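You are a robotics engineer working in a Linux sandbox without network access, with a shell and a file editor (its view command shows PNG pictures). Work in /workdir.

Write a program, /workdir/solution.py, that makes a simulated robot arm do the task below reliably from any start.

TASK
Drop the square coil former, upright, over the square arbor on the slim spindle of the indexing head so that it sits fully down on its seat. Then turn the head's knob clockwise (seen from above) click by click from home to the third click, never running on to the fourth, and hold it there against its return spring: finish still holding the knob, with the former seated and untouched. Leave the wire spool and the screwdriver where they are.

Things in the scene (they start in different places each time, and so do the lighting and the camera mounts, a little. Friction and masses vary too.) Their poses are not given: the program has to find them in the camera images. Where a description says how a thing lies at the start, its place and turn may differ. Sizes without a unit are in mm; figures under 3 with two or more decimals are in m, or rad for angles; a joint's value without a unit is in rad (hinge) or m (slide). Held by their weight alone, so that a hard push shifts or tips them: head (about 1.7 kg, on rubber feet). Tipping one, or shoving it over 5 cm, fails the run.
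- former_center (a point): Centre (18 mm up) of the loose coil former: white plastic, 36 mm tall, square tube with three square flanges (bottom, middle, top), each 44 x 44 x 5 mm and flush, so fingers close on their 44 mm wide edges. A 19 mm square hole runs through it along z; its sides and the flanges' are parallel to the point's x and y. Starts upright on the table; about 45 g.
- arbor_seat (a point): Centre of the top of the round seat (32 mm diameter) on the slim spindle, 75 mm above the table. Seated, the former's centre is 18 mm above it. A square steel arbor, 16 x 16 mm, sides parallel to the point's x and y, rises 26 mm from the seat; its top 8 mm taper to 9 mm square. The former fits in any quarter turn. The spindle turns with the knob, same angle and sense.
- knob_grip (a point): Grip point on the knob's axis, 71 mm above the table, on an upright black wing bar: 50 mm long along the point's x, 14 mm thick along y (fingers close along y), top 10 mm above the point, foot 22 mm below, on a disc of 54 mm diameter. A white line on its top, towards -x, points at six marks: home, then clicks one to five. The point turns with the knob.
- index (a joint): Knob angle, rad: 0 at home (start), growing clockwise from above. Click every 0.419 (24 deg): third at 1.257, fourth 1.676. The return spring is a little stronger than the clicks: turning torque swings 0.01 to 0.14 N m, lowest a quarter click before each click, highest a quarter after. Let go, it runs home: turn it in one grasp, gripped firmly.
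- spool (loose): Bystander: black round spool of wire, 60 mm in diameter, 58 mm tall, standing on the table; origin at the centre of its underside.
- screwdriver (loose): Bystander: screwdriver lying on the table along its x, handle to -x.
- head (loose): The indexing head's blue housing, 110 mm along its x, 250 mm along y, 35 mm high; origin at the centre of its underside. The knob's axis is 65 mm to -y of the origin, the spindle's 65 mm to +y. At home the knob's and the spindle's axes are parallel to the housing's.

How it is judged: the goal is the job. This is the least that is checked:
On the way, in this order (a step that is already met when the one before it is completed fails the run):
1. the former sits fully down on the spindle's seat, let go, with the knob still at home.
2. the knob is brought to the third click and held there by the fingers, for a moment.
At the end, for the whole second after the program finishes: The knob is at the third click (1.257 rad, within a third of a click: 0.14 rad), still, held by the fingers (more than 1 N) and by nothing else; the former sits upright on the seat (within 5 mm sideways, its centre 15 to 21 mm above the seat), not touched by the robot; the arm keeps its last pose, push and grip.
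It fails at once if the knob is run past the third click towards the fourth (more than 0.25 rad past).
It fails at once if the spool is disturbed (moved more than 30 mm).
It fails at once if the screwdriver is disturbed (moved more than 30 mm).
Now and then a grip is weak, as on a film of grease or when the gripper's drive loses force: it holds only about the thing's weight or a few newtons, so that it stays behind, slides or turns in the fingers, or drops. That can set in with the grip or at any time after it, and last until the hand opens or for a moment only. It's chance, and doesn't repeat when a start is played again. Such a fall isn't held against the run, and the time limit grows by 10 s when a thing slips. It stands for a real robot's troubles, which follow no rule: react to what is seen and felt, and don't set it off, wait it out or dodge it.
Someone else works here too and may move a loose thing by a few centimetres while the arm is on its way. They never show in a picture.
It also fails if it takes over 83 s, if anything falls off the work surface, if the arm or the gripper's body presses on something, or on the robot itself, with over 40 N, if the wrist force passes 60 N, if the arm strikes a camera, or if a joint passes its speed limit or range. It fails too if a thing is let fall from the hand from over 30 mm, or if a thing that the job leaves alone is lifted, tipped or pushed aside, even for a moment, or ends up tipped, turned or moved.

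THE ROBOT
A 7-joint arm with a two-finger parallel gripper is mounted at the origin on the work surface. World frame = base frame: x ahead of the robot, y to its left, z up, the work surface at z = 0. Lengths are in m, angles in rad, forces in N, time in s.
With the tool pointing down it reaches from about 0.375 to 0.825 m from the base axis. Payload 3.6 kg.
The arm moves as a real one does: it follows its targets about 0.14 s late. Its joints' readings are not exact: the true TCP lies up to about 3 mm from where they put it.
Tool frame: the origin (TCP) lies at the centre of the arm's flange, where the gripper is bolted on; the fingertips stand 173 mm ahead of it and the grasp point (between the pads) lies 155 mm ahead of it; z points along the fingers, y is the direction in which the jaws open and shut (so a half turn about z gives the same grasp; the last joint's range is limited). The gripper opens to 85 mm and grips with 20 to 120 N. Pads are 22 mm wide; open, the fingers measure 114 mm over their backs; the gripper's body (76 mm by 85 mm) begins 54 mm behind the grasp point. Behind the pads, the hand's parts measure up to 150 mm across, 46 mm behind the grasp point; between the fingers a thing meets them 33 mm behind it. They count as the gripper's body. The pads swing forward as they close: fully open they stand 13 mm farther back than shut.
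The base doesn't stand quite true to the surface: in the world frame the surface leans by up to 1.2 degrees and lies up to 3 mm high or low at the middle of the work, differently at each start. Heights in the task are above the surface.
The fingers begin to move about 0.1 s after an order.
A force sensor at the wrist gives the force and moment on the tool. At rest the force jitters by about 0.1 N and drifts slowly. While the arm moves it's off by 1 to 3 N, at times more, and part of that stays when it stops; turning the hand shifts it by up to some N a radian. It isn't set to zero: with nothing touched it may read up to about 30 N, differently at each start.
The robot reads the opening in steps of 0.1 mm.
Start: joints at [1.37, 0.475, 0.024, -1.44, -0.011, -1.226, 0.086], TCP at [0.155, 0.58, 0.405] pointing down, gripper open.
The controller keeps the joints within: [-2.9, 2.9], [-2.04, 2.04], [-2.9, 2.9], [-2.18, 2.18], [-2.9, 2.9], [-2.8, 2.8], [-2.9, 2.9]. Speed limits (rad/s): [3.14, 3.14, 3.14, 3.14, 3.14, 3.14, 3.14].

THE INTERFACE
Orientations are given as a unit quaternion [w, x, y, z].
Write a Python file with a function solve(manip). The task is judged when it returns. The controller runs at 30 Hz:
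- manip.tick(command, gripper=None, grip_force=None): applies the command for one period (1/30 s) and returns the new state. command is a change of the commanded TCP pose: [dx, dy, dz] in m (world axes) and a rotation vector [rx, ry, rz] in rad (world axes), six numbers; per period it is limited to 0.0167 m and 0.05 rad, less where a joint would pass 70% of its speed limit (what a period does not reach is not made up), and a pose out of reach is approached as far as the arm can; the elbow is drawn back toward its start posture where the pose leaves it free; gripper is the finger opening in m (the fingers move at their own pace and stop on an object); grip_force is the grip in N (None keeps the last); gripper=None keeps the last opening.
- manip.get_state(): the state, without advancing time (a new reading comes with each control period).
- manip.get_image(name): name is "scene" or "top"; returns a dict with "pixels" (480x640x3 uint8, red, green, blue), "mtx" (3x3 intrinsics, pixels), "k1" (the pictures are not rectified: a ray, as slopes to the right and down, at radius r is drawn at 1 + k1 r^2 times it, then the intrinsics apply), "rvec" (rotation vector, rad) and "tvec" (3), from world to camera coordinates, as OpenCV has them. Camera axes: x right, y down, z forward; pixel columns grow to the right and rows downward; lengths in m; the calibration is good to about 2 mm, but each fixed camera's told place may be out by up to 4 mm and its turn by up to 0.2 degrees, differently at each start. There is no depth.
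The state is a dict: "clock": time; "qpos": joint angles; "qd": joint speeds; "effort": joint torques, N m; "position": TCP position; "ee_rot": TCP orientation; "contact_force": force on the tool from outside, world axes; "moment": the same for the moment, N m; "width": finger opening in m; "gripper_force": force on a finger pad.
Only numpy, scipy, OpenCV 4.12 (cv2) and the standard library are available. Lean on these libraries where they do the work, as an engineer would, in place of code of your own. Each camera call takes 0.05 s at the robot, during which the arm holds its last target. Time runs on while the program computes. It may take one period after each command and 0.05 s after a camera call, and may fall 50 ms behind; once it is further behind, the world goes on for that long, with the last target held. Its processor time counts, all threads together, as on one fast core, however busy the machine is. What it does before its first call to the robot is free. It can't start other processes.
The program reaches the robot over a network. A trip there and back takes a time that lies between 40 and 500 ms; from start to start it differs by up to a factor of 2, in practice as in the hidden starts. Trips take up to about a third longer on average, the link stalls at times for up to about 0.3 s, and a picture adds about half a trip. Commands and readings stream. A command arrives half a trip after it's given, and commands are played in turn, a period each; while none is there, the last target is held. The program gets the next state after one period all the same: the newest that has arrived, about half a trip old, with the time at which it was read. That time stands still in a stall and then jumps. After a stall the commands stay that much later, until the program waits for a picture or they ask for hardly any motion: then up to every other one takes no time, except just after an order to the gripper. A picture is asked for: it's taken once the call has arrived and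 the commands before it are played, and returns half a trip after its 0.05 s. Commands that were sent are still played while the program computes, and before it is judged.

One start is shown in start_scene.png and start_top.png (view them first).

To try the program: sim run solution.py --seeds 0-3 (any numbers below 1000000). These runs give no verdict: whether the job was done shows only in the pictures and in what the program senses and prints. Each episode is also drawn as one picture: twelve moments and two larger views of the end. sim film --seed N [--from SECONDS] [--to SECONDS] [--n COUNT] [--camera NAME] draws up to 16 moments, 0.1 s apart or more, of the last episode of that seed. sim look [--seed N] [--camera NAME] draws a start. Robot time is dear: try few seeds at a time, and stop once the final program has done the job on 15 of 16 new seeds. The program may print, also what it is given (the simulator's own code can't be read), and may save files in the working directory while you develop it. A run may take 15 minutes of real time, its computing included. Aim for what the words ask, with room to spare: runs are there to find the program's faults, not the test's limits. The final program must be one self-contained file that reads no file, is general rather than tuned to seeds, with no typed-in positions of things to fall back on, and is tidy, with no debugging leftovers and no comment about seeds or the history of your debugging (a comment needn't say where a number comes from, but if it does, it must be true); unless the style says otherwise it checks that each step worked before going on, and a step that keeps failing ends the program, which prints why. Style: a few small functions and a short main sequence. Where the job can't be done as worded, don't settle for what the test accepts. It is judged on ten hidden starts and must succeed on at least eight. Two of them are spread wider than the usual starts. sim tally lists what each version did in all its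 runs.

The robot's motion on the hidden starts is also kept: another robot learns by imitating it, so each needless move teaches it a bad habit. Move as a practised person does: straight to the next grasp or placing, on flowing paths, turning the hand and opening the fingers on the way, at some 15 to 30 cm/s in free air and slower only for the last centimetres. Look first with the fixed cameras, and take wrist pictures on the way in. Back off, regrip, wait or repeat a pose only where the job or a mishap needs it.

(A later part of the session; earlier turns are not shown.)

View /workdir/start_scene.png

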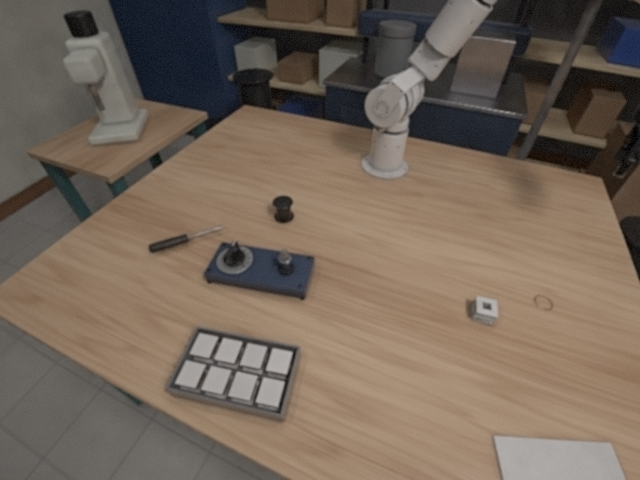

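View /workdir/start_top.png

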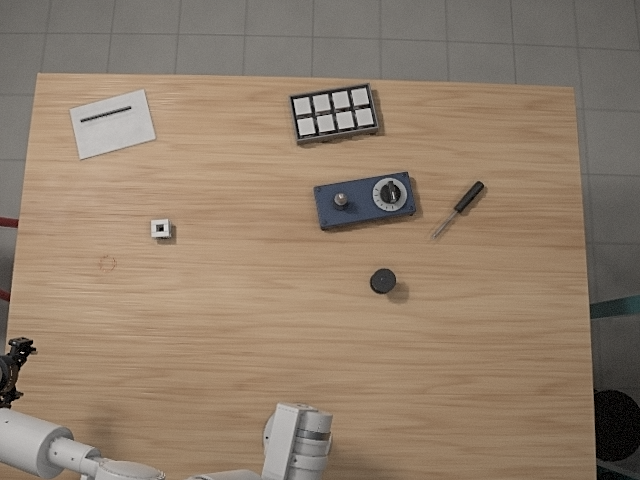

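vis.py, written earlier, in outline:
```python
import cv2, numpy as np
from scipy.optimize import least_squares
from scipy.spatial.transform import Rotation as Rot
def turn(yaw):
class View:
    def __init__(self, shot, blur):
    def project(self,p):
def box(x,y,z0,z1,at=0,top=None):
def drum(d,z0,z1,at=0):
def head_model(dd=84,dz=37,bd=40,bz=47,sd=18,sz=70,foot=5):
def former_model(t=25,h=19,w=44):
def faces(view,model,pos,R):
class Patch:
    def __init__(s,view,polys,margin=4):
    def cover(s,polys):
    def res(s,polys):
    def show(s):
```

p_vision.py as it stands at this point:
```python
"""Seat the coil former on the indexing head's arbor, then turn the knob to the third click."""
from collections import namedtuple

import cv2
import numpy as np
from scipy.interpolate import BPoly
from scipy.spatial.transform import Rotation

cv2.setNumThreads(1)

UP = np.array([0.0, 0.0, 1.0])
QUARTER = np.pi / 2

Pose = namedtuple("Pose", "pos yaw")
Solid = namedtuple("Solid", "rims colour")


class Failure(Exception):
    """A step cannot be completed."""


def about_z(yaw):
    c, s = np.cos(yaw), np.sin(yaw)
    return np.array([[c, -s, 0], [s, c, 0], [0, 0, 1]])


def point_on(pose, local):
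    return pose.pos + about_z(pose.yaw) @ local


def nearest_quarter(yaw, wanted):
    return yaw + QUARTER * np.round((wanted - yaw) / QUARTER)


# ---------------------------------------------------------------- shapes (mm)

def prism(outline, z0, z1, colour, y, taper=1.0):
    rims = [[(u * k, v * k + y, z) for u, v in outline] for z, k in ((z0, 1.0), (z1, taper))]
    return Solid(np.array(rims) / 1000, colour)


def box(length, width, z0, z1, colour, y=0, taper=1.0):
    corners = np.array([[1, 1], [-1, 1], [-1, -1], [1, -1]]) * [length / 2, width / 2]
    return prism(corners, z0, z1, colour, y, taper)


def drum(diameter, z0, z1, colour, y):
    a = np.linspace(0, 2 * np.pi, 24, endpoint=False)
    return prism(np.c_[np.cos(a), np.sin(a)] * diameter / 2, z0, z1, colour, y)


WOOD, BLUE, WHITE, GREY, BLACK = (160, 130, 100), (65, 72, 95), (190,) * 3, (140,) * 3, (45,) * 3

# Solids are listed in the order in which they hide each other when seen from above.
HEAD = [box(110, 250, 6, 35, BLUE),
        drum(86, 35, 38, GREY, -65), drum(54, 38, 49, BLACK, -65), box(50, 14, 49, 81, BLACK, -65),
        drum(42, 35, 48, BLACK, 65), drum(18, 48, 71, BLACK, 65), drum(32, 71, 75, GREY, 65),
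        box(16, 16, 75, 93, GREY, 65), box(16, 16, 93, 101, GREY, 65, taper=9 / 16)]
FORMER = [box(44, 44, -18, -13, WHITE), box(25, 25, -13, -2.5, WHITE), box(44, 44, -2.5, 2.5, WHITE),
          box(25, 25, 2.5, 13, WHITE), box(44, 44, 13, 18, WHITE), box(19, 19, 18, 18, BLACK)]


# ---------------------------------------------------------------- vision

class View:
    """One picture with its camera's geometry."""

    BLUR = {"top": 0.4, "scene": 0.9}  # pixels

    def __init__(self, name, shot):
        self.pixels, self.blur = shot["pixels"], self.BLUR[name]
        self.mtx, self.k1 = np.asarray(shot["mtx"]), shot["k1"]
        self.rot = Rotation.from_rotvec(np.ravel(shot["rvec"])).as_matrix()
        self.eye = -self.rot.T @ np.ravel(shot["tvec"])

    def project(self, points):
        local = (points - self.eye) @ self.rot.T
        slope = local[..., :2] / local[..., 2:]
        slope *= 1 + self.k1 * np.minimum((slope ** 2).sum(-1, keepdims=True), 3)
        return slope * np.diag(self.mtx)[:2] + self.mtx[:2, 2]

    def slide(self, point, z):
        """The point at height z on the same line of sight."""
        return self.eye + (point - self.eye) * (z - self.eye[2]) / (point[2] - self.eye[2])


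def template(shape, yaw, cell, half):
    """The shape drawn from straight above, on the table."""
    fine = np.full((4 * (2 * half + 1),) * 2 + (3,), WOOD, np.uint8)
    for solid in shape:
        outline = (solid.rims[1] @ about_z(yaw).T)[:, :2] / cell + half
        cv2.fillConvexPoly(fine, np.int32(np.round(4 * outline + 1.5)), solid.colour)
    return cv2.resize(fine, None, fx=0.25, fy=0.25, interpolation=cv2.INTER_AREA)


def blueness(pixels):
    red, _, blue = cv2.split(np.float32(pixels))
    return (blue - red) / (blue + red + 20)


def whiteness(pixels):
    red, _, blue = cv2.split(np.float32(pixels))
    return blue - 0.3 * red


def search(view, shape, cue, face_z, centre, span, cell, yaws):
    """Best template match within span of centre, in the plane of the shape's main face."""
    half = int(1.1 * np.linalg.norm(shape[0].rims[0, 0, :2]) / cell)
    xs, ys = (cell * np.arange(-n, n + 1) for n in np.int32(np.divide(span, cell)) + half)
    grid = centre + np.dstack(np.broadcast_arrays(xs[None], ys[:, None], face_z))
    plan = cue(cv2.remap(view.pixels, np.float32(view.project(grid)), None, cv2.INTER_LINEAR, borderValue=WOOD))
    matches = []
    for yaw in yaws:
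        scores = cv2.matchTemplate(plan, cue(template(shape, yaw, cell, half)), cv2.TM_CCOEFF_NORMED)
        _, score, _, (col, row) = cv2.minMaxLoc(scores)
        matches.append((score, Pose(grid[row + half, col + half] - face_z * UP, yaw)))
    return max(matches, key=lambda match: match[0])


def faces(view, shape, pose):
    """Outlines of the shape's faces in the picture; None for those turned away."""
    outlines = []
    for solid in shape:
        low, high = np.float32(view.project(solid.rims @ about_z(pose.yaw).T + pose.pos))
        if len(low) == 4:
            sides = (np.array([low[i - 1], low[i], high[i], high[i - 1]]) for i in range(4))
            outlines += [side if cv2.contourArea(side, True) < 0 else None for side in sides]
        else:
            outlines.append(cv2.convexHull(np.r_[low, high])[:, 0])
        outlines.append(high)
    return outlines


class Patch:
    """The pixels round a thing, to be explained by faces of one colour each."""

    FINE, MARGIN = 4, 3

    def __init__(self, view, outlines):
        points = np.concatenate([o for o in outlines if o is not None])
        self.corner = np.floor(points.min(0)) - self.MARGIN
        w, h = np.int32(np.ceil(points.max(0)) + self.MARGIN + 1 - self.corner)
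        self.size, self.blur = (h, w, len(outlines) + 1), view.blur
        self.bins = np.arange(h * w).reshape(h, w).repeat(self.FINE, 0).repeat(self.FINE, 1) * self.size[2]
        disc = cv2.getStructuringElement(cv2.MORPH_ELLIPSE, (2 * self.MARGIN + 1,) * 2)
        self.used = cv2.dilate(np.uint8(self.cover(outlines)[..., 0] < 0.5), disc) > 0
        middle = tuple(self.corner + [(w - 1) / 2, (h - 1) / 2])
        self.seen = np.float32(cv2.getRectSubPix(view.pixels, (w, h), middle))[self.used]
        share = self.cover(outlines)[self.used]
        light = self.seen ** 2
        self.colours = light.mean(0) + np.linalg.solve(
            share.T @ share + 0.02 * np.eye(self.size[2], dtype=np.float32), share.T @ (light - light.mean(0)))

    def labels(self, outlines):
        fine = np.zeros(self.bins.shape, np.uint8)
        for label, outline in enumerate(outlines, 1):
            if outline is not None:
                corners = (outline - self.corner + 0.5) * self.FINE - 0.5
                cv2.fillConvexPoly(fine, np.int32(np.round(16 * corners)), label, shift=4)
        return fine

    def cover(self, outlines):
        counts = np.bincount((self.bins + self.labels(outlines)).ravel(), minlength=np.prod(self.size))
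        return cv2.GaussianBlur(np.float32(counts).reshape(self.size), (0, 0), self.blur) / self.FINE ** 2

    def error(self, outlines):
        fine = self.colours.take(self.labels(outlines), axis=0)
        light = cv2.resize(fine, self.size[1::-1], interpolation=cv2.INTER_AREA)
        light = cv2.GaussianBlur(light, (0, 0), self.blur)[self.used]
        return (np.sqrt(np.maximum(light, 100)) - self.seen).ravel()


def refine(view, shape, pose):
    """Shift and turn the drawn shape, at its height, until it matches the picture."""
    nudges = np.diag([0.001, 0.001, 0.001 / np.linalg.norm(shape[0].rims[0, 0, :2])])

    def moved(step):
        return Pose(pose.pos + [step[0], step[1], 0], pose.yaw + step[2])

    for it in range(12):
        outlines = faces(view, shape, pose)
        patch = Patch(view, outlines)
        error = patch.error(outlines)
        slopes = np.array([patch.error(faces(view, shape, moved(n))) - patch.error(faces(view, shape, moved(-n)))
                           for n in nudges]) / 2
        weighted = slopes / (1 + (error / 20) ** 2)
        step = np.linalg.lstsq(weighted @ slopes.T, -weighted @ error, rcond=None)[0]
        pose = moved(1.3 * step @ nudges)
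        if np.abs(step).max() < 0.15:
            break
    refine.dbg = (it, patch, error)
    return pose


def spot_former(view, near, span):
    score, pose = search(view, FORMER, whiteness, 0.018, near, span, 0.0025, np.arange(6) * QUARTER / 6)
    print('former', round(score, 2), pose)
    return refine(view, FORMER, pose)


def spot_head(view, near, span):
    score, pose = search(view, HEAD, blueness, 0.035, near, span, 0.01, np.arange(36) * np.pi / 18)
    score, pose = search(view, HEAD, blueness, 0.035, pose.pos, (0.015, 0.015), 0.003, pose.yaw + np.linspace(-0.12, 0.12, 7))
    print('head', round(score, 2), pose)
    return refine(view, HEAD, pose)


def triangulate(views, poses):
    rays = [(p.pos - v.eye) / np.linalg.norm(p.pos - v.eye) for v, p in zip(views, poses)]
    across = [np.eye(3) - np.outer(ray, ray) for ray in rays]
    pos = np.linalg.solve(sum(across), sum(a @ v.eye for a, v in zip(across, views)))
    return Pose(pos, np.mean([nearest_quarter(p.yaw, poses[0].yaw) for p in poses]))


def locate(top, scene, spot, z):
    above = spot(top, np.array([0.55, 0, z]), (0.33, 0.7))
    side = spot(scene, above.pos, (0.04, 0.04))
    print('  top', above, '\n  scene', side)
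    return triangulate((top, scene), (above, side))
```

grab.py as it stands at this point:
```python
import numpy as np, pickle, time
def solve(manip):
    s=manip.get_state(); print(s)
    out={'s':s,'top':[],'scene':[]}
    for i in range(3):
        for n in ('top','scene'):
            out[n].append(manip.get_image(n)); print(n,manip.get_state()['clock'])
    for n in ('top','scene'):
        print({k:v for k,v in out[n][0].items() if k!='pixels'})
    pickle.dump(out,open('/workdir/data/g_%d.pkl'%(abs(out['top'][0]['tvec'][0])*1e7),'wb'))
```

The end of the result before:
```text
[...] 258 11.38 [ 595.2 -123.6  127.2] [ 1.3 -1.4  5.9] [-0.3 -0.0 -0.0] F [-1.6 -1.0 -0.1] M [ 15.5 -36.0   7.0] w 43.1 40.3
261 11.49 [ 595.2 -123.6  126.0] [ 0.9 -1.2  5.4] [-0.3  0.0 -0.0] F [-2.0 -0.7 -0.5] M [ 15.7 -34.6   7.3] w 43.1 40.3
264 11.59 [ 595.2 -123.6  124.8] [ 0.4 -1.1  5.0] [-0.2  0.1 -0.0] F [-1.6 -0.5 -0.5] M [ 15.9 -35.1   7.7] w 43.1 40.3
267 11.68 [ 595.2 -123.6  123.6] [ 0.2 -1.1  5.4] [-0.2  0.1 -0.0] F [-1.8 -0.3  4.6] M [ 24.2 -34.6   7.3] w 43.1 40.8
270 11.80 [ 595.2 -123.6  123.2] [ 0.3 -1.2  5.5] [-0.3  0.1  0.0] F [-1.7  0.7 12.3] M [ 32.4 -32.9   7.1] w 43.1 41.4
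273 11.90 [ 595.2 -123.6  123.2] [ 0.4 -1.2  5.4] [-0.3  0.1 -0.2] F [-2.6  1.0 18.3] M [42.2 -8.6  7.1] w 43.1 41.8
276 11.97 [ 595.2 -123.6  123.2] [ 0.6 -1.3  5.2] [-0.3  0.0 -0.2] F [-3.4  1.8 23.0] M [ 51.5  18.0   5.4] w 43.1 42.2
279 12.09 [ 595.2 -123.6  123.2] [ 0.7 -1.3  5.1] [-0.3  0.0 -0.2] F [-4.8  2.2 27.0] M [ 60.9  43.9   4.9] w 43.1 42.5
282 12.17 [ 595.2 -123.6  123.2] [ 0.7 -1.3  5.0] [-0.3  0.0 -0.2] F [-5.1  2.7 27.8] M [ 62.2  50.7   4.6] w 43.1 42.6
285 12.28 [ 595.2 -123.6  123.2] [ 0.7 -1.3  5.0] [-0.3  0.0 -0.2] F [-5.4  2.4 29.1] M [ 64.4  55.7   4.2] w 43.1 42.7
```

```bash
cd /workdir; cat > t4.py <<'E'
from p_vision import *
import pickle
rows=[]
for i in range(4):
    d=pickle.load(open(f'data/g{i}.pkl','rb')); r=[]
    for n in ('top','scene'):
        v=View(n,d[n][0]); v.pixels=np.uint8(np.mean([a['pixels'] for a in d[n]],0))
        p=spot_head(v,np.array([.55,0,0]),(.2,.3))
        c=np.round(v.project(p.pos+UP*.035)); K=8
        im=cv2.resize(cv2.getRectSubPix(v.pixels,(131,71),tuple(c)),None,fx=K,fy=K,interpolation=cv2.INTER_CUBIC); im=cv2.convertScaleAbs(im,alpha=1.5)
        for so in HEAD:
          for o in (so.rims if so is HEAD[0] else so.rims[1:]):
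            o=v.project(o@about_z(p.yaw).T+p.pos)
            cv2.polylines(im,[np.int32((o-c+[65.5,35.5])*K)],True,(0,255,0))
        r.append(im)
    rows.append(np.hstack(r))
cv2.imwrite('pics/a.png',np.vstack(rows)[...,::-1])
E
python3 t4.py >/dev/null
```

View /workdir/pics/a.png

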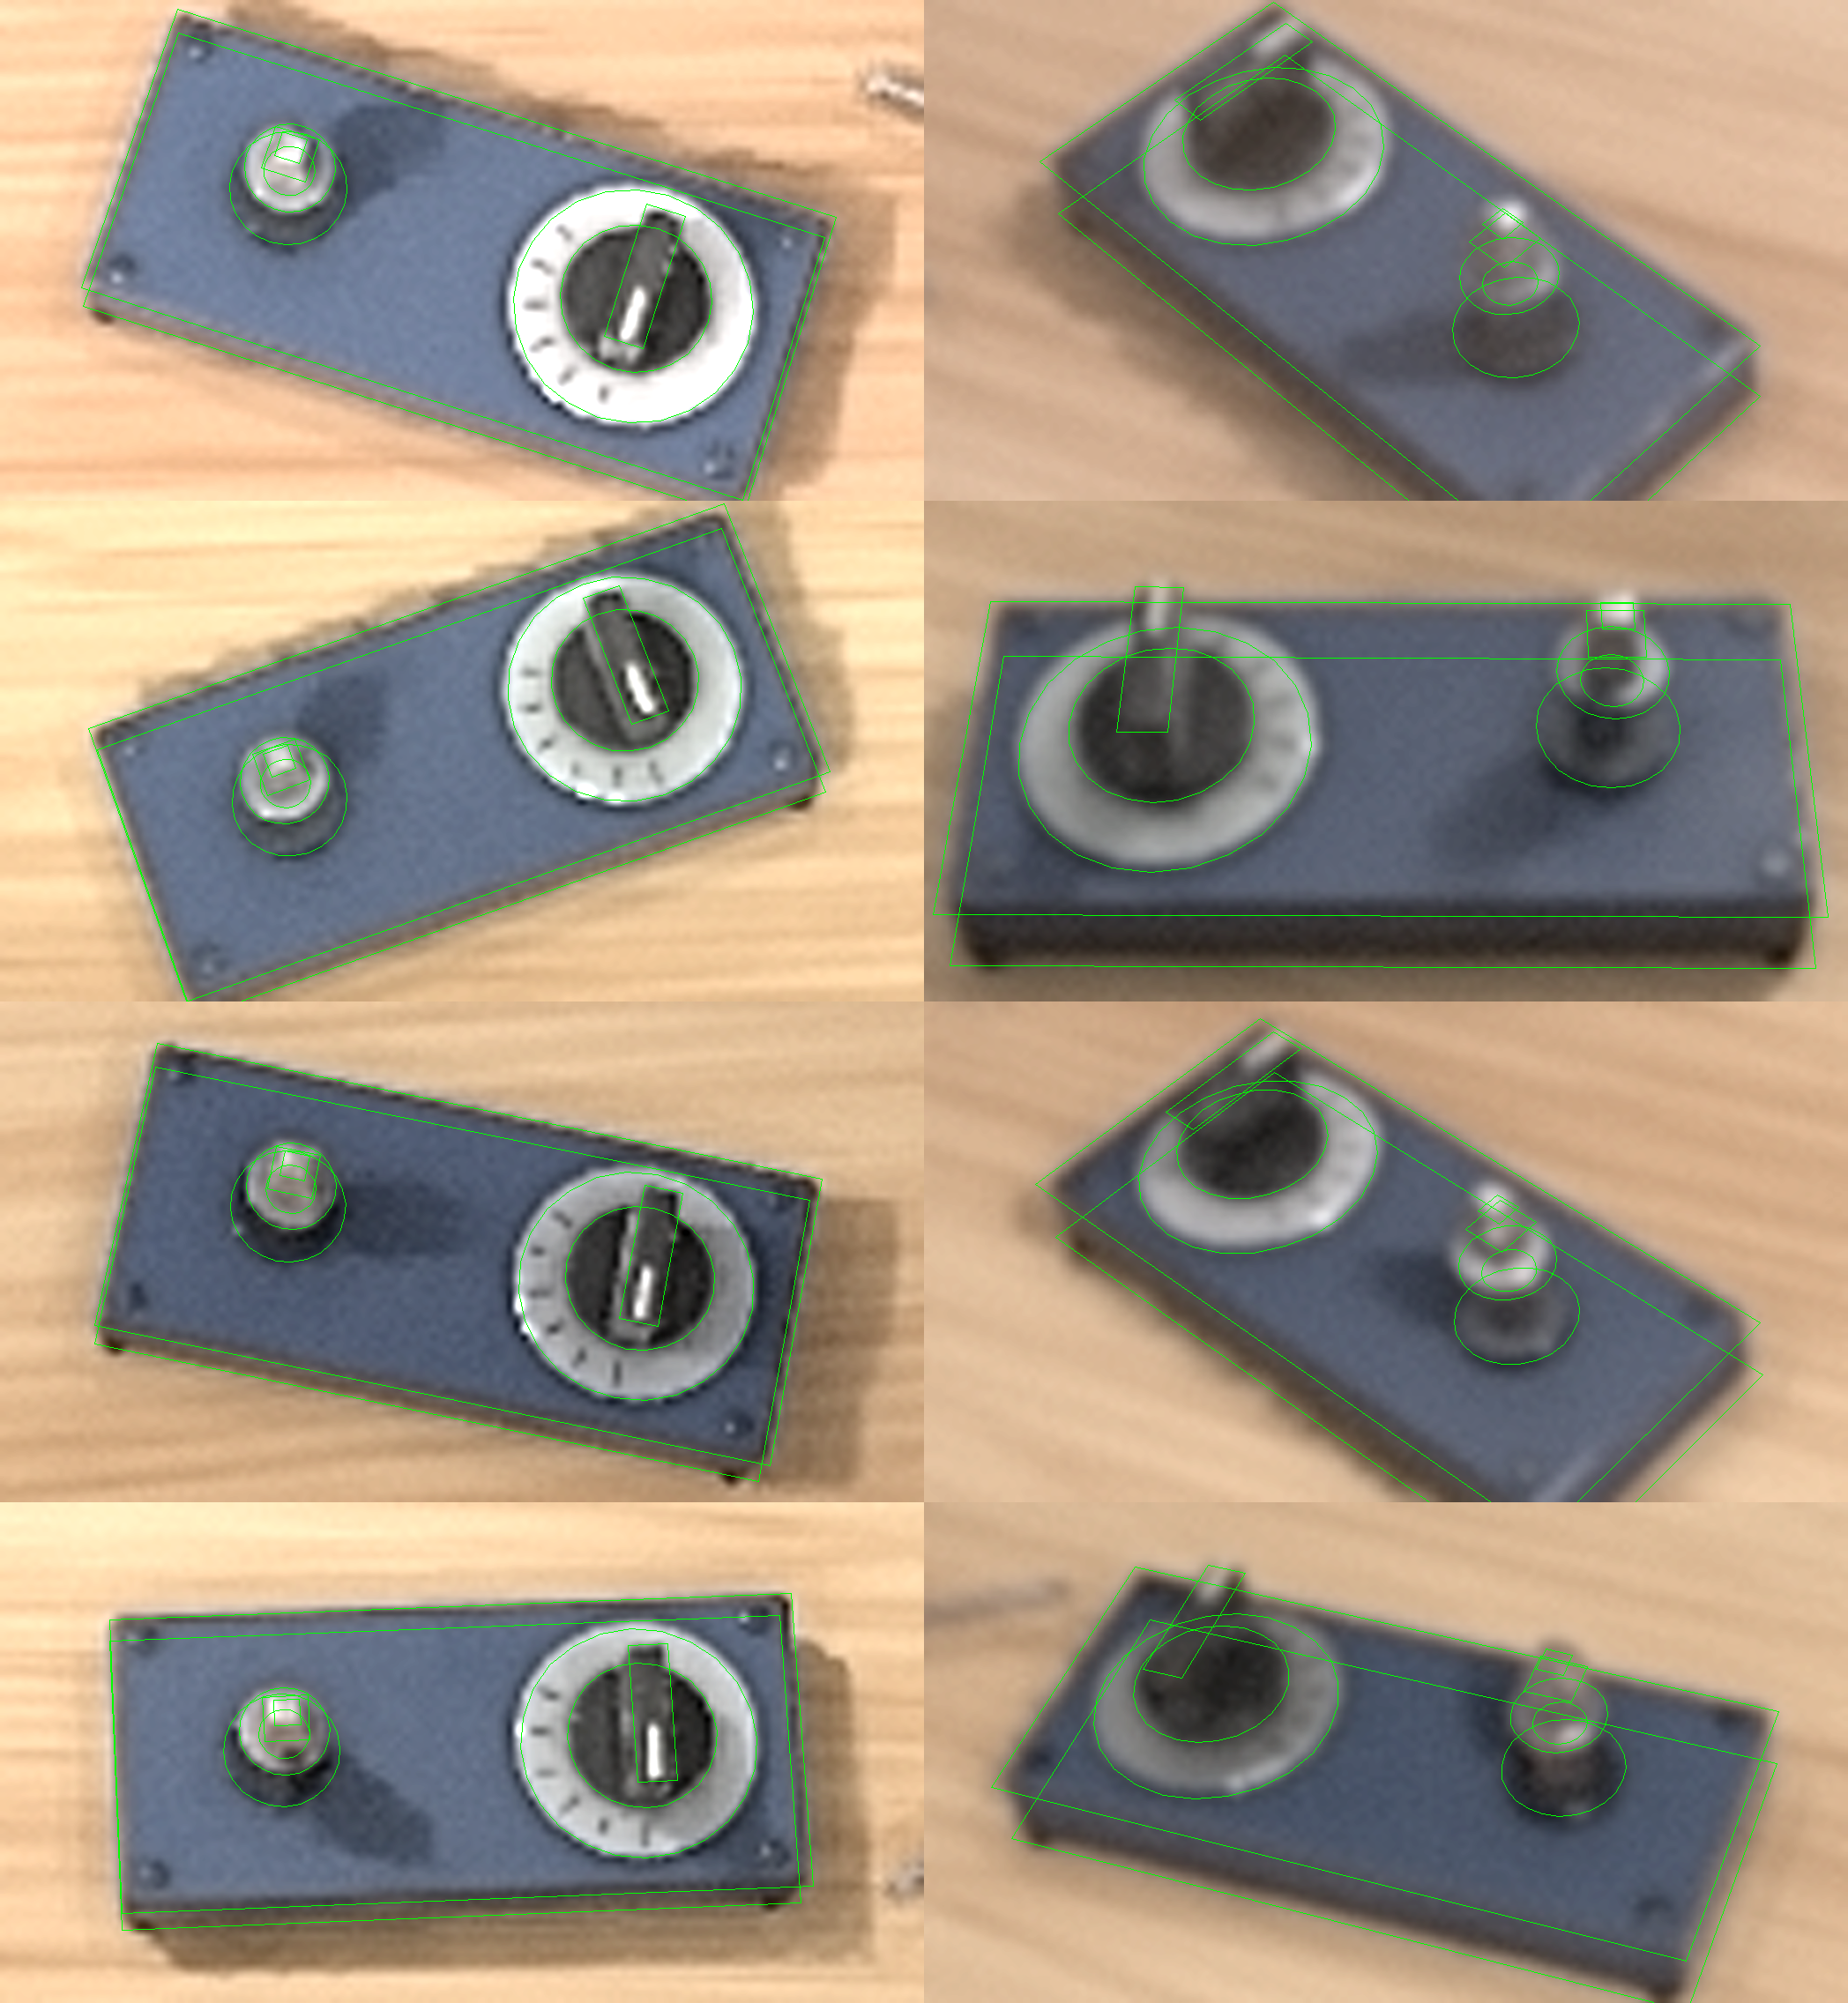

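```bash
cd /workdir; python3 - <<'E'
s=open('p_vision.py').read()
a=s.index("class Patch:"); b=s.index("def spot_former")
s=s[:a]+'''class Patch:
    """The pixels round a thing, explained by flat-coloured faces: its own, and others behind or before it."""

    FINE, MARGIN = 5, 3

    def __init__(self, view, outlines, behind, before):
        points = np.concatenate([o for o in outlines if o is not None])
        self.corner = np.floor(points.min(0)) - self.MARGIN
        w, h = self.size = np.int32(np.ceil(points.max(0)) + self.MARGIN + 1 - self.corner)
        self.blur, self.behind, self.before = view.blur, behind, before
        count = 1 + len(behind) + len(outlines) + len(before)
        pixel = np.arange(h * w).reshape(h, w).repeat(self.FINE, 0).repeat(self.FINE, 1)
        share = np.bincount((pixel * count + self.labels(outlines)).ravel(), minlength=h * w * count)
        share = cv2.GaussianBlur(np.float32(share).reshape(h, w, count), (0, 0), self.blur) / self.FINE ** 2
        own = share[..., 1 + len(behind):count - len(before)].sum(-1) > 0.5
        disc = cv2.getStructuringElement(cv2.MORPH_ELLIPSE, (2 * self.MARGIN + 1,) * 2)
        self.used = cv2.dilate(np.uint8(own), disc) > 0
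        crop = cv2.getRectSubPix(view.pixels, self.size, self.corner + (self.size - 1) / 2)
        self.seen = np.float32(crop)[self.used]
        share, light = share[self.used], self.seen ** GAMMA
        normal = share.T @ share + RIDGE * np.eye(count, dtype=np.float32)
        self.colours = light.mean(0) + np.linalg.solve(normal, share.T @ (light - light.mean(0)))

    def labels(self, outlines):
        fine = np.zeros(self.size[::-1] * self.FINE, np.uint8)
        for label, outline in enumerate([*self.behind, *outlines, *self.before], 1):
            if outline is not None:
                corners = (outline - self.corner + 0.5) * self.FINE - 0.5
                cv2.fillConvexPoly(fine, np.int32(np.round(16 * corners)), label, shift=4)
        return fine

    def error(self, outlines):
        light = cv2.resize(self.colours.take(self.labels(outlines), 0), self.size, interpolation=cv2.INTER_AREA)
        light = cv2.GaussianBlur(light, (0, 0), self.blur)[self.used]
        return (np.maximum(light, 10) ** (1 / GAMMA) - self.seen).ravel()

GAMMA, RIDGE = 2, .1
def refine(view, shape, pose, behind=(), before=(), free=3):
    """Shift and turn the drawn shape, at its height, until it matches the picture."""
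    nudges = np.diag([0.001, 0.001, 0.04])[:free]

    def drawn(step):
        return faces(view, shape, Pose(pose.pos + [step[0], step[1], 0], pose.yaw + step[2]))

    for it in range(15):
        outlines = faces(view, shape, pose)
        patch = Patch(view, outlines, behind, before)
        error = patch.error(outlines)
        slopes = np.array([patch.error(drawn(n)) - patch.error(drawn(-n)) for n in nudges]) / 2
        weighted = slopes / (1 + (error / 20) ** 2)
        amounts = 1.3 * np.linalg.lstsq(weighted @ slopes.T, -weighted @ error, rcond=None)[0]
        dx, dy, turn = amounts @ nudges
        pose = Pose(pose.pos + [dx, dy, 0], pose.yaw + turn)
        if np.abs(amounts).max() < 0.1:
            break
    refine.dbg = (it, patch, error)
    return pose


'''+s[b:]
open('p_vision.py','w').write(s)
E
cat > t5.py <<'E'
from p_vision import *
import p_vision as pv
import pickle
np.set_printoptions(precision=1,suppress=True,linewidth=200,floatmode='fixed',sign=' ')
def plane(V,G):
    pts=[]
    for x in (.4,.48,.56,.64,.72):
        for y in np.arange(-.35,.46,.08):
            sc=[];zs=np.arange(-.025,.025,.001)
            for z in zs:
                a=np.arange(-20,21)*.002; g=np.dstack(np.broadcast_arrays(x+a[None],y+a[:,None],z))
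                P=[cv2.remap(im,np.float32(v.project(g)),None,cv2.INTER_CUBIC) for v,im in zip(V,G)]
                P=[np.clip(p-cv2.GaussianBlur(p,(0,0),4),-4,4) for p in P]
                sc.append(np.corrcoef(P[0].ravel(),P[1].ravel())[0,1])
            if max(sc)>.72: pts.append((1,x,y,zs[np.argmax(sc)]))
    pts=np.array(pts)
    from scipy.optimize import least_squares
    return least_squares(lambda c:pts[:,:3]@c-pts[:,3],[0,0,0],loss='soft_l1',f_scale=.001).x
D=[]
for i in range(4):
    d=pickle.load(open(f'data/g{i}.pkl','rb'))
    V=[View(n,d[n][0]) for n in('top','scene')]
    G=[np.float32(np.mean([a['pixels'] for a in d[n]],(0,3))) for n in('top','scene')]; G[0]=cv2.GaussianBlur(G[0],(0,0),1)
    D.append((V,plane(V,G),[spot_head(v,np.array([.55,0,0]),(.2,.3)) for v in V],[spot_former(v,np.array([.55,.3,.018]),(.2,.2)) for v in V]))
pickle.dump(D,open('data/D.pkl','wb'))
E
cat > t6.py <<'E'
from p_vision import *
import p_vision as pv, pickle
np.set_printoptions(precision=1,suppress=True,linewidth=200,floatmode='fixed',sign=' ')
D=pickle.load(open('data/D.pkl','rb'))
def pic():
    _,P,e=refine.dbg; a=np.zeros((*P.size[::-1],3));b=a.copy();a[P.used]=P.seen;b[P.used]=P.seen+e.reshape(-1,3)
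    o=np.zeros((56,104,3),np.uint8);c=np.hstack([a,b]).clip(0,255)[:56,:104];o[:c.shape[0],:c.shape[1]]=c;return o
if __name__=='__main__':
 for g,bl in ((1,.9),(2,.9),(2,1.1),(1,1.1)):
  pv.GAMMA=g; print(g,bl); rows=[]
  for V,pl,H,F in D:
    V[1].blur=bl
    K=[drum(86,35,38,GREY,0),drum(54,38,49,BLACK,0),box(50,14,49,81,BLACK,0),box(20,3,81,81,WHITE)]
    K[-1].rims[...,0]-=.012
    S=[drum(42,35,48,BLACK,0),drum(18,48,71,BLACK,0),drum(32,71,75,GREY,0),box(16,16,75,93,GREY,0),box(16,16,93,101,GREY,0,taper=9/16)]
    out=[];r=[];e=[];ps=[]
    for sh,y in((K,-.065),(S,.065)):
        P=[]
        for v,h in zip(V,H):
            z=pl@[1,*point_on(h,[0,y,0])[:2]]; h=Pose(v.slide(h.pos+UP*.035,z+.035)-UP*.035,h.yaw)
            P.append(refine(v,sh,Pose(point_on(h,[0,y,0]),h.yaw),faces(v,HEAD[:1],h),free=2)); r.append(pic()); e.append(refine.dbg[2].std())
        t=triangulate(V,P).pos; out.append(t); ps.append(P)
    f=triangulate(V,[refine(v,FORMER,p) for v,p in zip(V,F)]).pos-UP*.018
    print('dz knob,spindle,former',np.array([t[2]-pl@[1,*t[:2]] for t in out+[f]])*1e3,'dist',np.array([np.linalg.norm((ps[1][k].pos-ps[0][k].pos)[:2]) for k in(0,1)])*1e3,'yaw',np.array([(about_z(-H[0].yaw)@(ps[1][k].pos-ps[0][k].pos))[0] for k in (0,1)])*1e3,np.array(e),pl[1:]*57.3)
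    rows.append(np.hstack(r))
 cv2.imwrite('pics/a.png',cv2.resize(np.vstack(rows),None,fx=4.5,fy=4.5,interpolation=cv2.INTER_CUBIC)[...,::-1])
E
export OMP_NUM_THREADS=1; python3 t5.py >/dev/null; python3 t6.py
```

View /workdir/pics/a.png

```text
1 0.9
dz knob,spindle,former [ 0.8 -4.0  0.0] dist [ 128.6  132.0] yaw [-0.5  2.9] [ 19.8   9.5  12.2   6.0] [ 0.1  0.8]
dz knob,spindle,former [ 2.1  0.5 -0.2] dist [ 130.9  130.6] yaw [ 0.3  0.6] [ 17.2  11.3  10.3  10.3] [-1.0  0.1]
dz knob,spindle,former [-3.2 -4.8  0.5] dist [ 129.8  128.7] yaw [-1.3  1.6] [ 16.9  10.6  10.4   8.6] [ 0.9  0.9]
dz knob,spindle,former [-4.0 -1.0 -0.5] dist [ 130.5  129.1] yaw [ 0.4 -2.0] [ 19.3   7.7  14.2   7.1] [ 1.3  0.4]
2 0.9
dz knob,spindle,former [ 1.5 -4.1 -0.2] dist [ 128.7  132.7] yaw [-0.5  3.3] [ 19.2   9.2  12.5   6.1] [ 0.1  0.8]
dz knob,spindle,former [ 5.6  0.6 -0.1] dist [ 130.8  131.2] yaw [ 0.2  3.7] [ 16.6  11.0  10.5  10.9] [-1.0  0.1]
dz knob,spindle,former [-2.5 -5.6  0.3] dist [ 129.6  129.7] yaw [-1.7  2.2] [ 16.7  10.2  10.5   8.9] [ 0.9  0.9]
dz knob,spindle,former [-0.7 -0.2 -0.6] dist [ 130.8  130.1] yaw [-0.7 -0.8] [ 18.7   7.4  14.2   7.2] [ 1.3  0.4]
2 1.1
dz knob,spindle,former [ 1.9 -4.3 -0.2] dist [ 128.7  133.1] yaw [-0.5  3.7] [ 19.2   9.1  12.5   6.1] [ 0.1  0.8]
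dz knob,spindle,former [ 5.6  0.6 -0.2] dist [ 130.8  131.3] yaw [ 0.2  3.8] [ 16.6  11.1  10.5  10.7] [-1.0  0.1]
dz knob,spindle,former [-2.0 -6.3  0.4] dist [ 129.6  130.9] yaw [-1.7  2.8] [ 16.7  10.1  10.5   9.1] [ 0.9  0.9]
dz knob,spindle,former [-0.3  0.6 -0.5] dist [ 130.8  130.0] yaw [-0.7 -1.2] [ 18.7   7.3  14.2   7.2] [ 1.3  0.4]
1 1.1
dz knob,spindle,former [ 0.8 -4.2  0.0] dist [ 128.6  132.1] yaw [-0.5  2.9] [ 19.8   9.3  12.2   5.9] [ 0.1  0.8]
dz knob,spindle,former [ 2.1  0.6 -0.2] dist [ 130.9  130.6] yaw [ 0.3  0.6] [ 17.2  11.1  10.3  10.0] [-1.0  0.1]
dz knob,spindle,former [-2.7 -5.1  0.6] dist [ 129.8  129.4] yaw [-1.3  2.0] [ 16.9  10.2  10.4   8.7] [ 0.9  0.9]
dz knob,spindle,former [-3.6 -0.3 -0.5] dist [ 130.5  129.1] yaw [ 0.4 -2.4] [ 19.3   7.5  14.2   7.1] [ 1.3  0.4]
```

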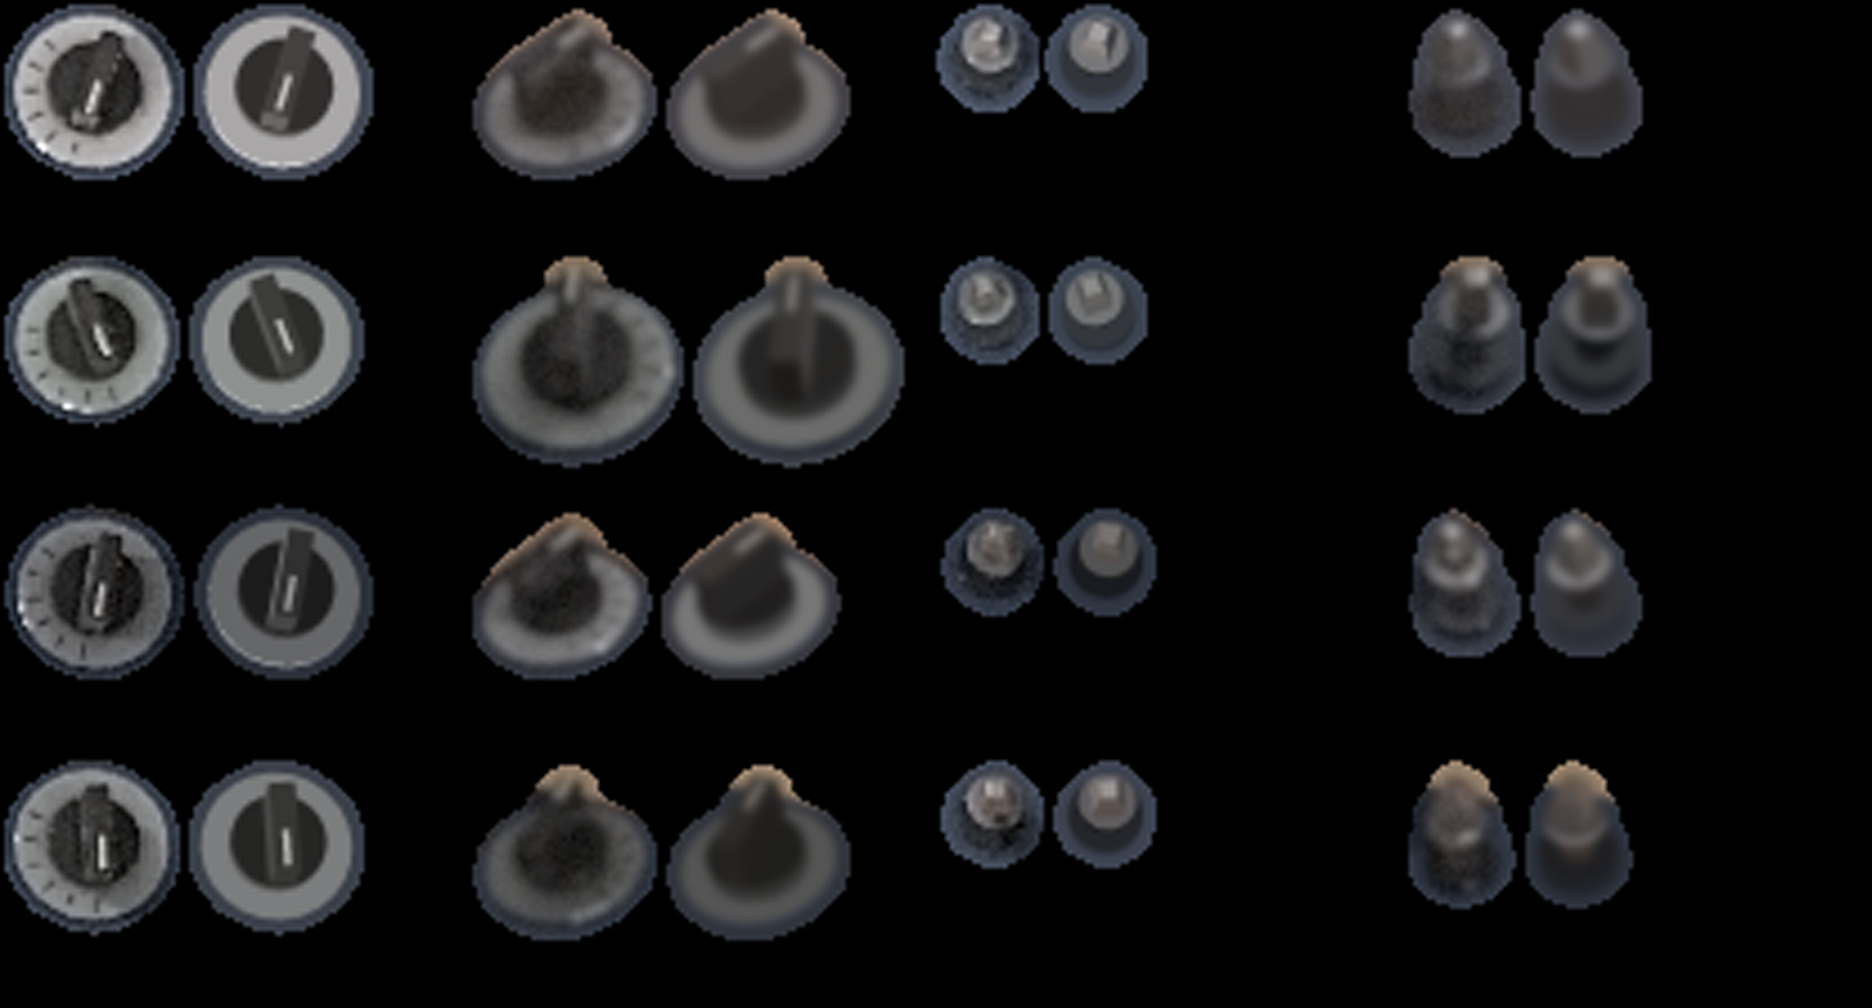

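```bash
cd /workdir; cat > grab.py <<'E'
import pickle
def solve(manip):
    out={n:[manip.get_image(n)] for n in('top','scene')}
    k=int(abs(out['top'][0]['tvec'][0])*1e7); print('key',k)
    pickle.dump(out,open('/workdir/data/g_%d.pkl'%k,'wb'))
E
i=4; for k in $(sim run grab.py --seeds 4-11 | awk '/key/{print $2}'); do mv data/g_$k.pkl data/g$i.pkl; i=$((i+1)); done
export OMP_NUM_THREADS=1; sed -i 's/range(4)/range(12)/; s/>.72/>.66/' t5.py; python3 t5.py | awk '{print $1,$2}' | paste -sd' '
cat > t7.py <<'E'
from p_vision import *
import pickle,sys
np.set_printoptions(precision=1,suppress=True,linewidth=200,floatmode='fixed',sign=' ')
from vis import gn
import p_vision as pv
D=pickle.load(open('data/D.pkl','rb'))
def model(d):
    W,L,T,foot,dd,dz,kd,kz,bd,bz,sd,sz=d
    return [box(W,L,foot,T,BLUE),drum(dd,35,dz,GREY,-65),drum(kd,dz,kz,BLACK,-65),box(49,13,49,80,BLACK,-65),drum(bd,35,bz,BLACK,65),drum(sd,bz,sz,BLACK,65),drum(31.5,sz,75,GREY,65),box(16,16,75,93,GREY,65),box(16,16,93,101,GREY,65,taper=9/16)]
def tilt(sh,pl,yaw):
    n=about_z(-yaw)@[-pl[1],-pl[2],1]; R=Rotation.from_rotvec(np.cross(UP,n)).as_matrix()
    return [Solid(s.rims@R.T,s.colour) for s in sh]
def fc(v,sh,p):
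    o=faces(v,sh,p); o[6]=None; o[8]=None; o[17]=None; return o
def res(P,v,o):
    w,h=P.size; n=len(o)+1
    if not hasattr(P,'pix'): P.pix=np.arange(h*w).reshape(h,w).repeat(5,0).repeat(5,1)*n
    A=cv2.GaussianBlur(np.float32(np.bincount((P.pix+P.labels(o)).ravel(),minlength=h*w*n)).reshape(h,w,n),(0,0),v.blur)[P.used]/25
    y=P.seen**G; m=y.mean(0); c=np.linalg.solve(A.T@A+.1*np.eye(n),A.T@(y-m))
    return (np.maximum(A@c+m,10)**(1/G)-P.seen).ravel()
G=float(sys.argv[1])
d=np.array([107,247,34,6,85,38,53,48,42,48,18,71.])
X={}
for rep in range(5):
    N=np.eye(12)*3000;b=np.zeros(12);dz=[];yw=[];tot=0
    for i,(V,pl,H,F) in enumerate(D):
        Ps=[]
        for k,(v,h) in enumerate(zip(V,H)):
            z=pl@[1,*H[0].pos[:2]]
            x=X.get((i,k),np.r_[v.slide(h.pos+UP*.035,z+.035)[:2],h.yaw])
            o=lambda x,d:fc(v,tilt(model(d),pl,x[2]),Pose(np.r_[x[:2],z],x[2]))
            P=Patch(v,o(x,d),[],[])
            x=X[i,k]=gn(lambda x:res(P,v,o(x,d)),x,np.array([.001,.001,.01]),it=4,scale=15); Ps.append(Pose(np.r_[x[:2],z],x[2]))
            f=lambda u:res(P,v,o(u[:3],u[3:])); u=np.r_[x,d]; r=f(u); w=1/np.sqrt(1+(r/15)**2); tot+=np.log(1+(r/15)**2).mean()
            J=np.array([(f(u+e)-f(u-e))/2*w for e in np.diag(np.r_[.001,.001,.01,np.ones(12)])]).T
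            Jd=J[:,3:]-J[:,:3]@np.linalg.lstsq(J[:,:3],J[:,3:],rcond=None)[0]; N+=Jd.T@Jd; b-=Jd.T@(r*w)
        t=triangulate(V,Ps).pos; dz.append(t[2]-pl@[1,*t[:2]]); yw.append(Ps[0].yaw-Ps[1].yaw)
    print(G,d,round(tot,3),'\n  dz',np.array(dz)*1e3,round(np.std(dz)*1e3,2),'yaw',np.array(yw)*57.3)
    d+=1.5*np.linalg.solve(N,b)
E
python3 t7.py 1 > o1 & python3 t7.py 2 > o2; wait; cat o1 o2
```

```text
head 0.97 head 0.94 former 0.86 former 0.89 head 0.96 head 0.94 former 0.9 former 0.89 head 0.96 head 0.93 former 0.88 former 0.85 head 0.97 head 0.93 former 0.89 former 0.81 head 0.96 head 0.94 former 0.86 former 0.9 head 0.97 head 0.94 former 0.88 former 0.87 head 0.96 head 0.94 former 0.89 former 0.9 head 0.97 head 0.94 former 0.89 former 0.81 head 0.97 head 0.9 former 0.88 former 0.86 head 0.97 head 0.94 former 0.88 former 0.9 head 0.96 head 0.94 former 0.9 former 0.88 head 0.96 head 0.94 former 0.85 former 0.86
1.0 [ 107.0  247.0   34.0    6.0   85.0   38.0   53.0   48.0   42.0   48.0   18.0   71.0] 11.149 
  dz [-4.1 -0.8 -6.7 -5.9 -2.0 -4.5 -3.9 -6.2 -4.1 -7.1 -4.1 -2.4] 1.86 yaw [ 0.7  0.9  0.9  0.7  0.3  0.6  0.5  1.4  1.4  0.9  0.2  0.9]
1.0 [106.6 247.1  34.6  -0.5  86.0  39.9  53.2  47.8  42.7  46.6  18.4  71.1] 10.461 
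  dz [-3.0  0.1 -5.0 -3.9 -1.1 -3.2 -3.2 -4.6 -3.0 -5.9 -3.3 -1.7] 1.59 yaw [ 0.3  0.8  0.7  0.7  0.0  0.6  0.1  1.0  1.0  0.6 -0.1  0.5]
1.0 [106.2 247.4  34.2  -4.9  86.4  40.5  53.4  46.9  43.3  45.1  18.7  71.2] 10.252 
  dz [-2.4  1.5 -3.8 -2.5 -0.2 -2.1 -2.0 -3.2 -1.9 -4.4 -2.4 -0.4] 1.57 yaw [ 0.1  0.3  0.5  0.3 -0.4  0.4 -0.3  0.8  0.6  0.2 -0.2  0.2]
1.0 [106.1 247.5  33.8  -7.5  86.4  40.7  53.4  46.4  43.8  43.9  19.2  71.2] 10.179 
  dz [-1.6  2.4 -3.2 -1.5  0.4 -1.4 -1.1 -2.3 -1.1 -3.4 -1.9  0.3] 1.55 yaw [-0.1  0.0  0.4  0.1 -0.6  0.3 -0.6  0.6  0.3  0.0 -0.4 -0.1]
1.0 [105.9 247.7  33.4  -9.2  86.5  40.5  53.4  46.0  44.1  42.9  19.5  71.2] 10.16 
  dz [-1.5  2.7 -2.6 -0.7  0.6 -0.8 -0.5 -1.4 -0.5 -2.5 -1.2  1.1] 1.43 yaw [-0.2 -0.0  0.3 -0.0 -0.7  0.2 -0.6  0.4  0.1 -0.1 -0.5 -0.3]
2.0 [ 107.0  247.0   34.0    6.0   85.0   38.0   53.0   48.0   42.0   48.0   18.0   71.0] 11.756 
  dz [-4.0 -0.8 -6.5 -6.1 -2.1 -4.6 -4.0 -6.3 -3.7 -7.4 -4.0 -2.3] 1.9 yaw [ 0.7  0.9  1.0  0.8  0.4  0.3  0.3  1.5  1.5  1.1  0.2  1.4]
2.0 [ 106.9  247.5   35.1    0.3   86.0   40.4   53.6   47.7   42.8   46.9   18.2   70.6] 10.871 
  dz [-3.6 -0.6 -5.4 -4.1 -1.7 -3.9 -3.9 -5.2 -3.1 -6.6 -3.9 -2.2] 1.59 yaw [ 0.4  0.9  0.8  0.5  0.3  0.6 -0.1  1.3  1.4  0.9 -0.1  1.2]
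2.0 [106.6 247.5  35.3  -4.0  86.0  41.3  53.9  47.3  43.4  45.9  18.7  69.9] 10.582 
  dz [-3.3  0.5 -4.7 -2.8 -0.9 -3.2 -3.1 -4.4 -2.4 -5.3 -3.2 -1.4] 1.57 yaw [ 0.1  0.4  0.5  0.2  0.0  0.6 -0.4  1.3  1.0  0.3 -0.4  1.0]
2.0 [106.3 247.7  35.0  -7.1  86.1  41.3  54.0  46.8  43.9  45.1  19.2  69.9] 10.465 
  dz [-2.9  1.6 -3.9 -1.8 -0.1 -2.3 -2.0 -3.7 -1.6 -4.2 -2.5 -0.5] 1.62 yaw [-0.2  0.0  0.4 -0.1 -0.4  0.4 -0.5  1.2  0.5  0.1 -0.5  0.6]
2.0 [106.2 248.0  34.3  -9.6  86.2  40.7  54.0  46.3  44.3  44.0  19.2  69.9] 10.424 
  dz [-2.2  2.4 -3.1 -0.7  0.7 -1.3 -1.0 -2.7 -0.6 -2.8 -1.8  0.4] 1.56 yaw [-0.3 -0.1  0.3 -0.2 -0.7  0.2 -0.7  1.1  0.1 -0.1 -0.6  0.3]
```

```bash
cd /workdir; export OMP_NUM_THREADS=1; python3 - <<'E'
s=open('t7.py').read()
s=s.replace("G=float(sys.argv[1])","G=1;MODE=sys.argv[1]").replace("range(5):","range(3):").replace("[107,247,34,6,85,38,53,48,42,48,18,71.]","[106,247.5,34,0,86,40,53.5,46,44,44,19,71.]")
s=s.replace("    n=about_z","    if 'n' in MODE: return sh\n    n=about_z")
s=s.replace("o[17]=None; return o","o[17]=None\n    return o if 's' not in MODE else faces(v,[box(130,270,0,0,WOOD)],p)[-1:]+o")
s=s.replace("            x=X[i,k]=gn","""            if 'm' in MODE:
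                lab=P.labels(o(x,d))[2::5,2::5]; u=cv2.dilate(np.uint8(lab>=5),cv2.getStructuringElement(cv2.MORPH_ELLIPSE,(5,5)))>0; P.seen=P.seen[u[P.used]]; P.used&=u
            x=X[i,k]=gn""")
open('t7.py','w').write(s)
E
for m in m mn s sn; do python3 t7.py $m > o$m & done; wait; tail om omn os osn; rm o1 o2 om omn os osn
```

```text
==> om <==
1 [ 106.0  247.5   34.0    0.0   86.0   40.0   53.5   46.0   44.0   44.0   19.0   71.0] 8.834 
  dz [-1.5  3.2 -3.9 -2.7  0.3 -0.0  0.6 -2.7 -0.7 -2.8 -0.3  0.7] 1.9 yaw [ 0.2  0.0  0.7  0.5 -0.5  0.4 -0.2  0.8 -0.5  0.5 -0.4  0.9]
1 [105.4 248.2  33.7  -2.4  86.4  40.4  53.5  45.9  44.3  42.9  19.5  71.2] 8.785 
  dz [-1.0  3.5 -3.1 -1.3  1.1  0.7  1.0 -1.3 -0.2 -2.1  0.2  1.8] 1.76 yaw [-0.2 -0.1  0.7  0.1 -0.6  0.2 -0.5  0.3 -0.5  0.3 -0.5  0.6]
1 [105.2 248.7  33.6  -2.6  86.6  40.2  53.5  45.7  44.5  42.0  19.5  71.1] 8.806 
  dz [-0.9  3.7 -2.8 -1.0  1.3  1.0  1.4 -0.7 -0.1 -1.8  0.2  2.0] 1.71 yaw [-0.3 -0.2  0.7  0.0 -0.6  0.1 -0.6 -0.0 -0.4  0.3 -0.5  0.6]

==> omn <==
1 [ 106.0  247.5   34.0    0.0   86.0   40.0   53.5   46.0   44.0   44.0   19.0   71.0] 8.83 
  dz [-1.6  2.8 -4.1 -3.0 -0.0 -0.1  0.4 -3.1 -0.7 -2.8 -0.5  0.5] 1.87 yaw [-0.2 -0.1 -0.1  0.2 -0.3 -0.8 -0.0  0.2 -0.4  0.6 -0.5  1.2]
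1 [105.7 248.1  33.7  -1.3  86.4  40.1  53.4  45.8  44.4  42.8  19.4  71.5] 8.81 
  dz [-1.3  3.4 -3.2 -2.1  0.9  0.7  1.3 -1.7 -0.1 -2.0 -0.0  1.7] 1.84 yaw [-0.7 -0.3 -0.1 -0.1 -0.4 -1.1 -0.4 -0.5 -0.5  0.5 -0.7  0.9]
1 [105.5 248.5  33.5  -1.1  86.5  40.2  53.4  45.5  44.5  41.9  19.6  71.4] 8.836 
  dz [-1.1  3.8 -3.1 -1.8  1.3  0.9  1.5 -1.1  0.1 -1.8  0.3  2.1] 1.88 yaw [-0.8 -0.4 -0.1 -0.1 -0.4 -1.1 -0.6 -0.7 -0.4  0.5 -0.9  0.9]

==> os <==
1 [ 106.0  247.5   34.0    0.0   86.0   40.0   53.5   46.0   44.0   44.0   19.0   71.0] 10.762 
  dz [-1.8  1.3 -4.3 -4.0 -0.6 -1.2 -1.2 -4.4 -1.7 -4.9 -1.4 -0.7] 1.81 yaw [ 0.3  0.4  0.3  0.3 -0.1 -0.0  0.0  0.9  0.6  0.5 -0.3  0.8]
1 [106.2 247.5  35.0  -1.5  86.0  41.1  53.6  46.4  44.1  43.6  19.3  71.0] 10.614 
  dz [-1.5  1.2 -3.9 -4.2  0.2 -1.4 -1.4 -4.7 -1.1 -4.9 -2.0 -0.7] 1.88 yaw [ 0.2  0.3  0.4  0.2 -0.5  0.1 -0.3  0.9  0.3  0.4 -0.7  0.7]
1 [106.1 247.4  35.9  -1.8  85.9  42.1  53.7  46.7  44.0  43.6  19.6  71.3] 10.574 
  dz [-2.1  0.6 -4.7 -4.5  0.0 -2.0 -1.7 -5.1 -1.3 -5.4 -2.4 -0.8] 1.94 yaw [ 0.0  0.2  0.4  0.2 -0.6  0.1 -0.5  0.9  0.1  0.3 -0.8  0.6]

==> osn <==
1 [ 106.0  247.5   34.0    0.0   86.0   40.0   53.5   46.0   44.0   44.0   19.0   71.0] 10.63 
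  dz [-2.0  1.2 -4.9 -3.8 -0.3 -1.4 -1.1 -4.5 -1.6 -4.9 -1.5 -0.7] 1.88 yaw [-0.2  0.1 -0.4  0.1 -0.3 -0.7 -0.1  0.4  0.5  0.6 -0.6  0.8]
1 [106.1 247.5  35.1  -1.4  86.0  41.2  53.6  46.3  44.1  43.7  19.1  71.5] 10.512 
  dz [-1.9  1.1 -4.1 -4.1  0.1 -1.6 -1.1 -4.7 -1.1 -4.9 -1.7 -0.6] 1.88 yaw [-0.4 -0.0 -0.4  0.1 -0.4 -0.8 -0.4  0.2  0.2  0.5 -1.0  0.7]
1 [106.1 247.4  35.8  -1.9  85.8  42.1  53.7  46.5  44.0  43.8  19.4  71.5] 10.492 
  dz [-2.3  0.7 -4.3 -4.3 -0.1 -2.0 -1.5 -4.9 -1.2 -5.3 -2.2 -0.7] 1.88 yaw [-0.5 -0.1 -0.4  0.0 -0.4 -0.9 -0.6 -0.0  0.1  0.5 -1.2  0.7]
```

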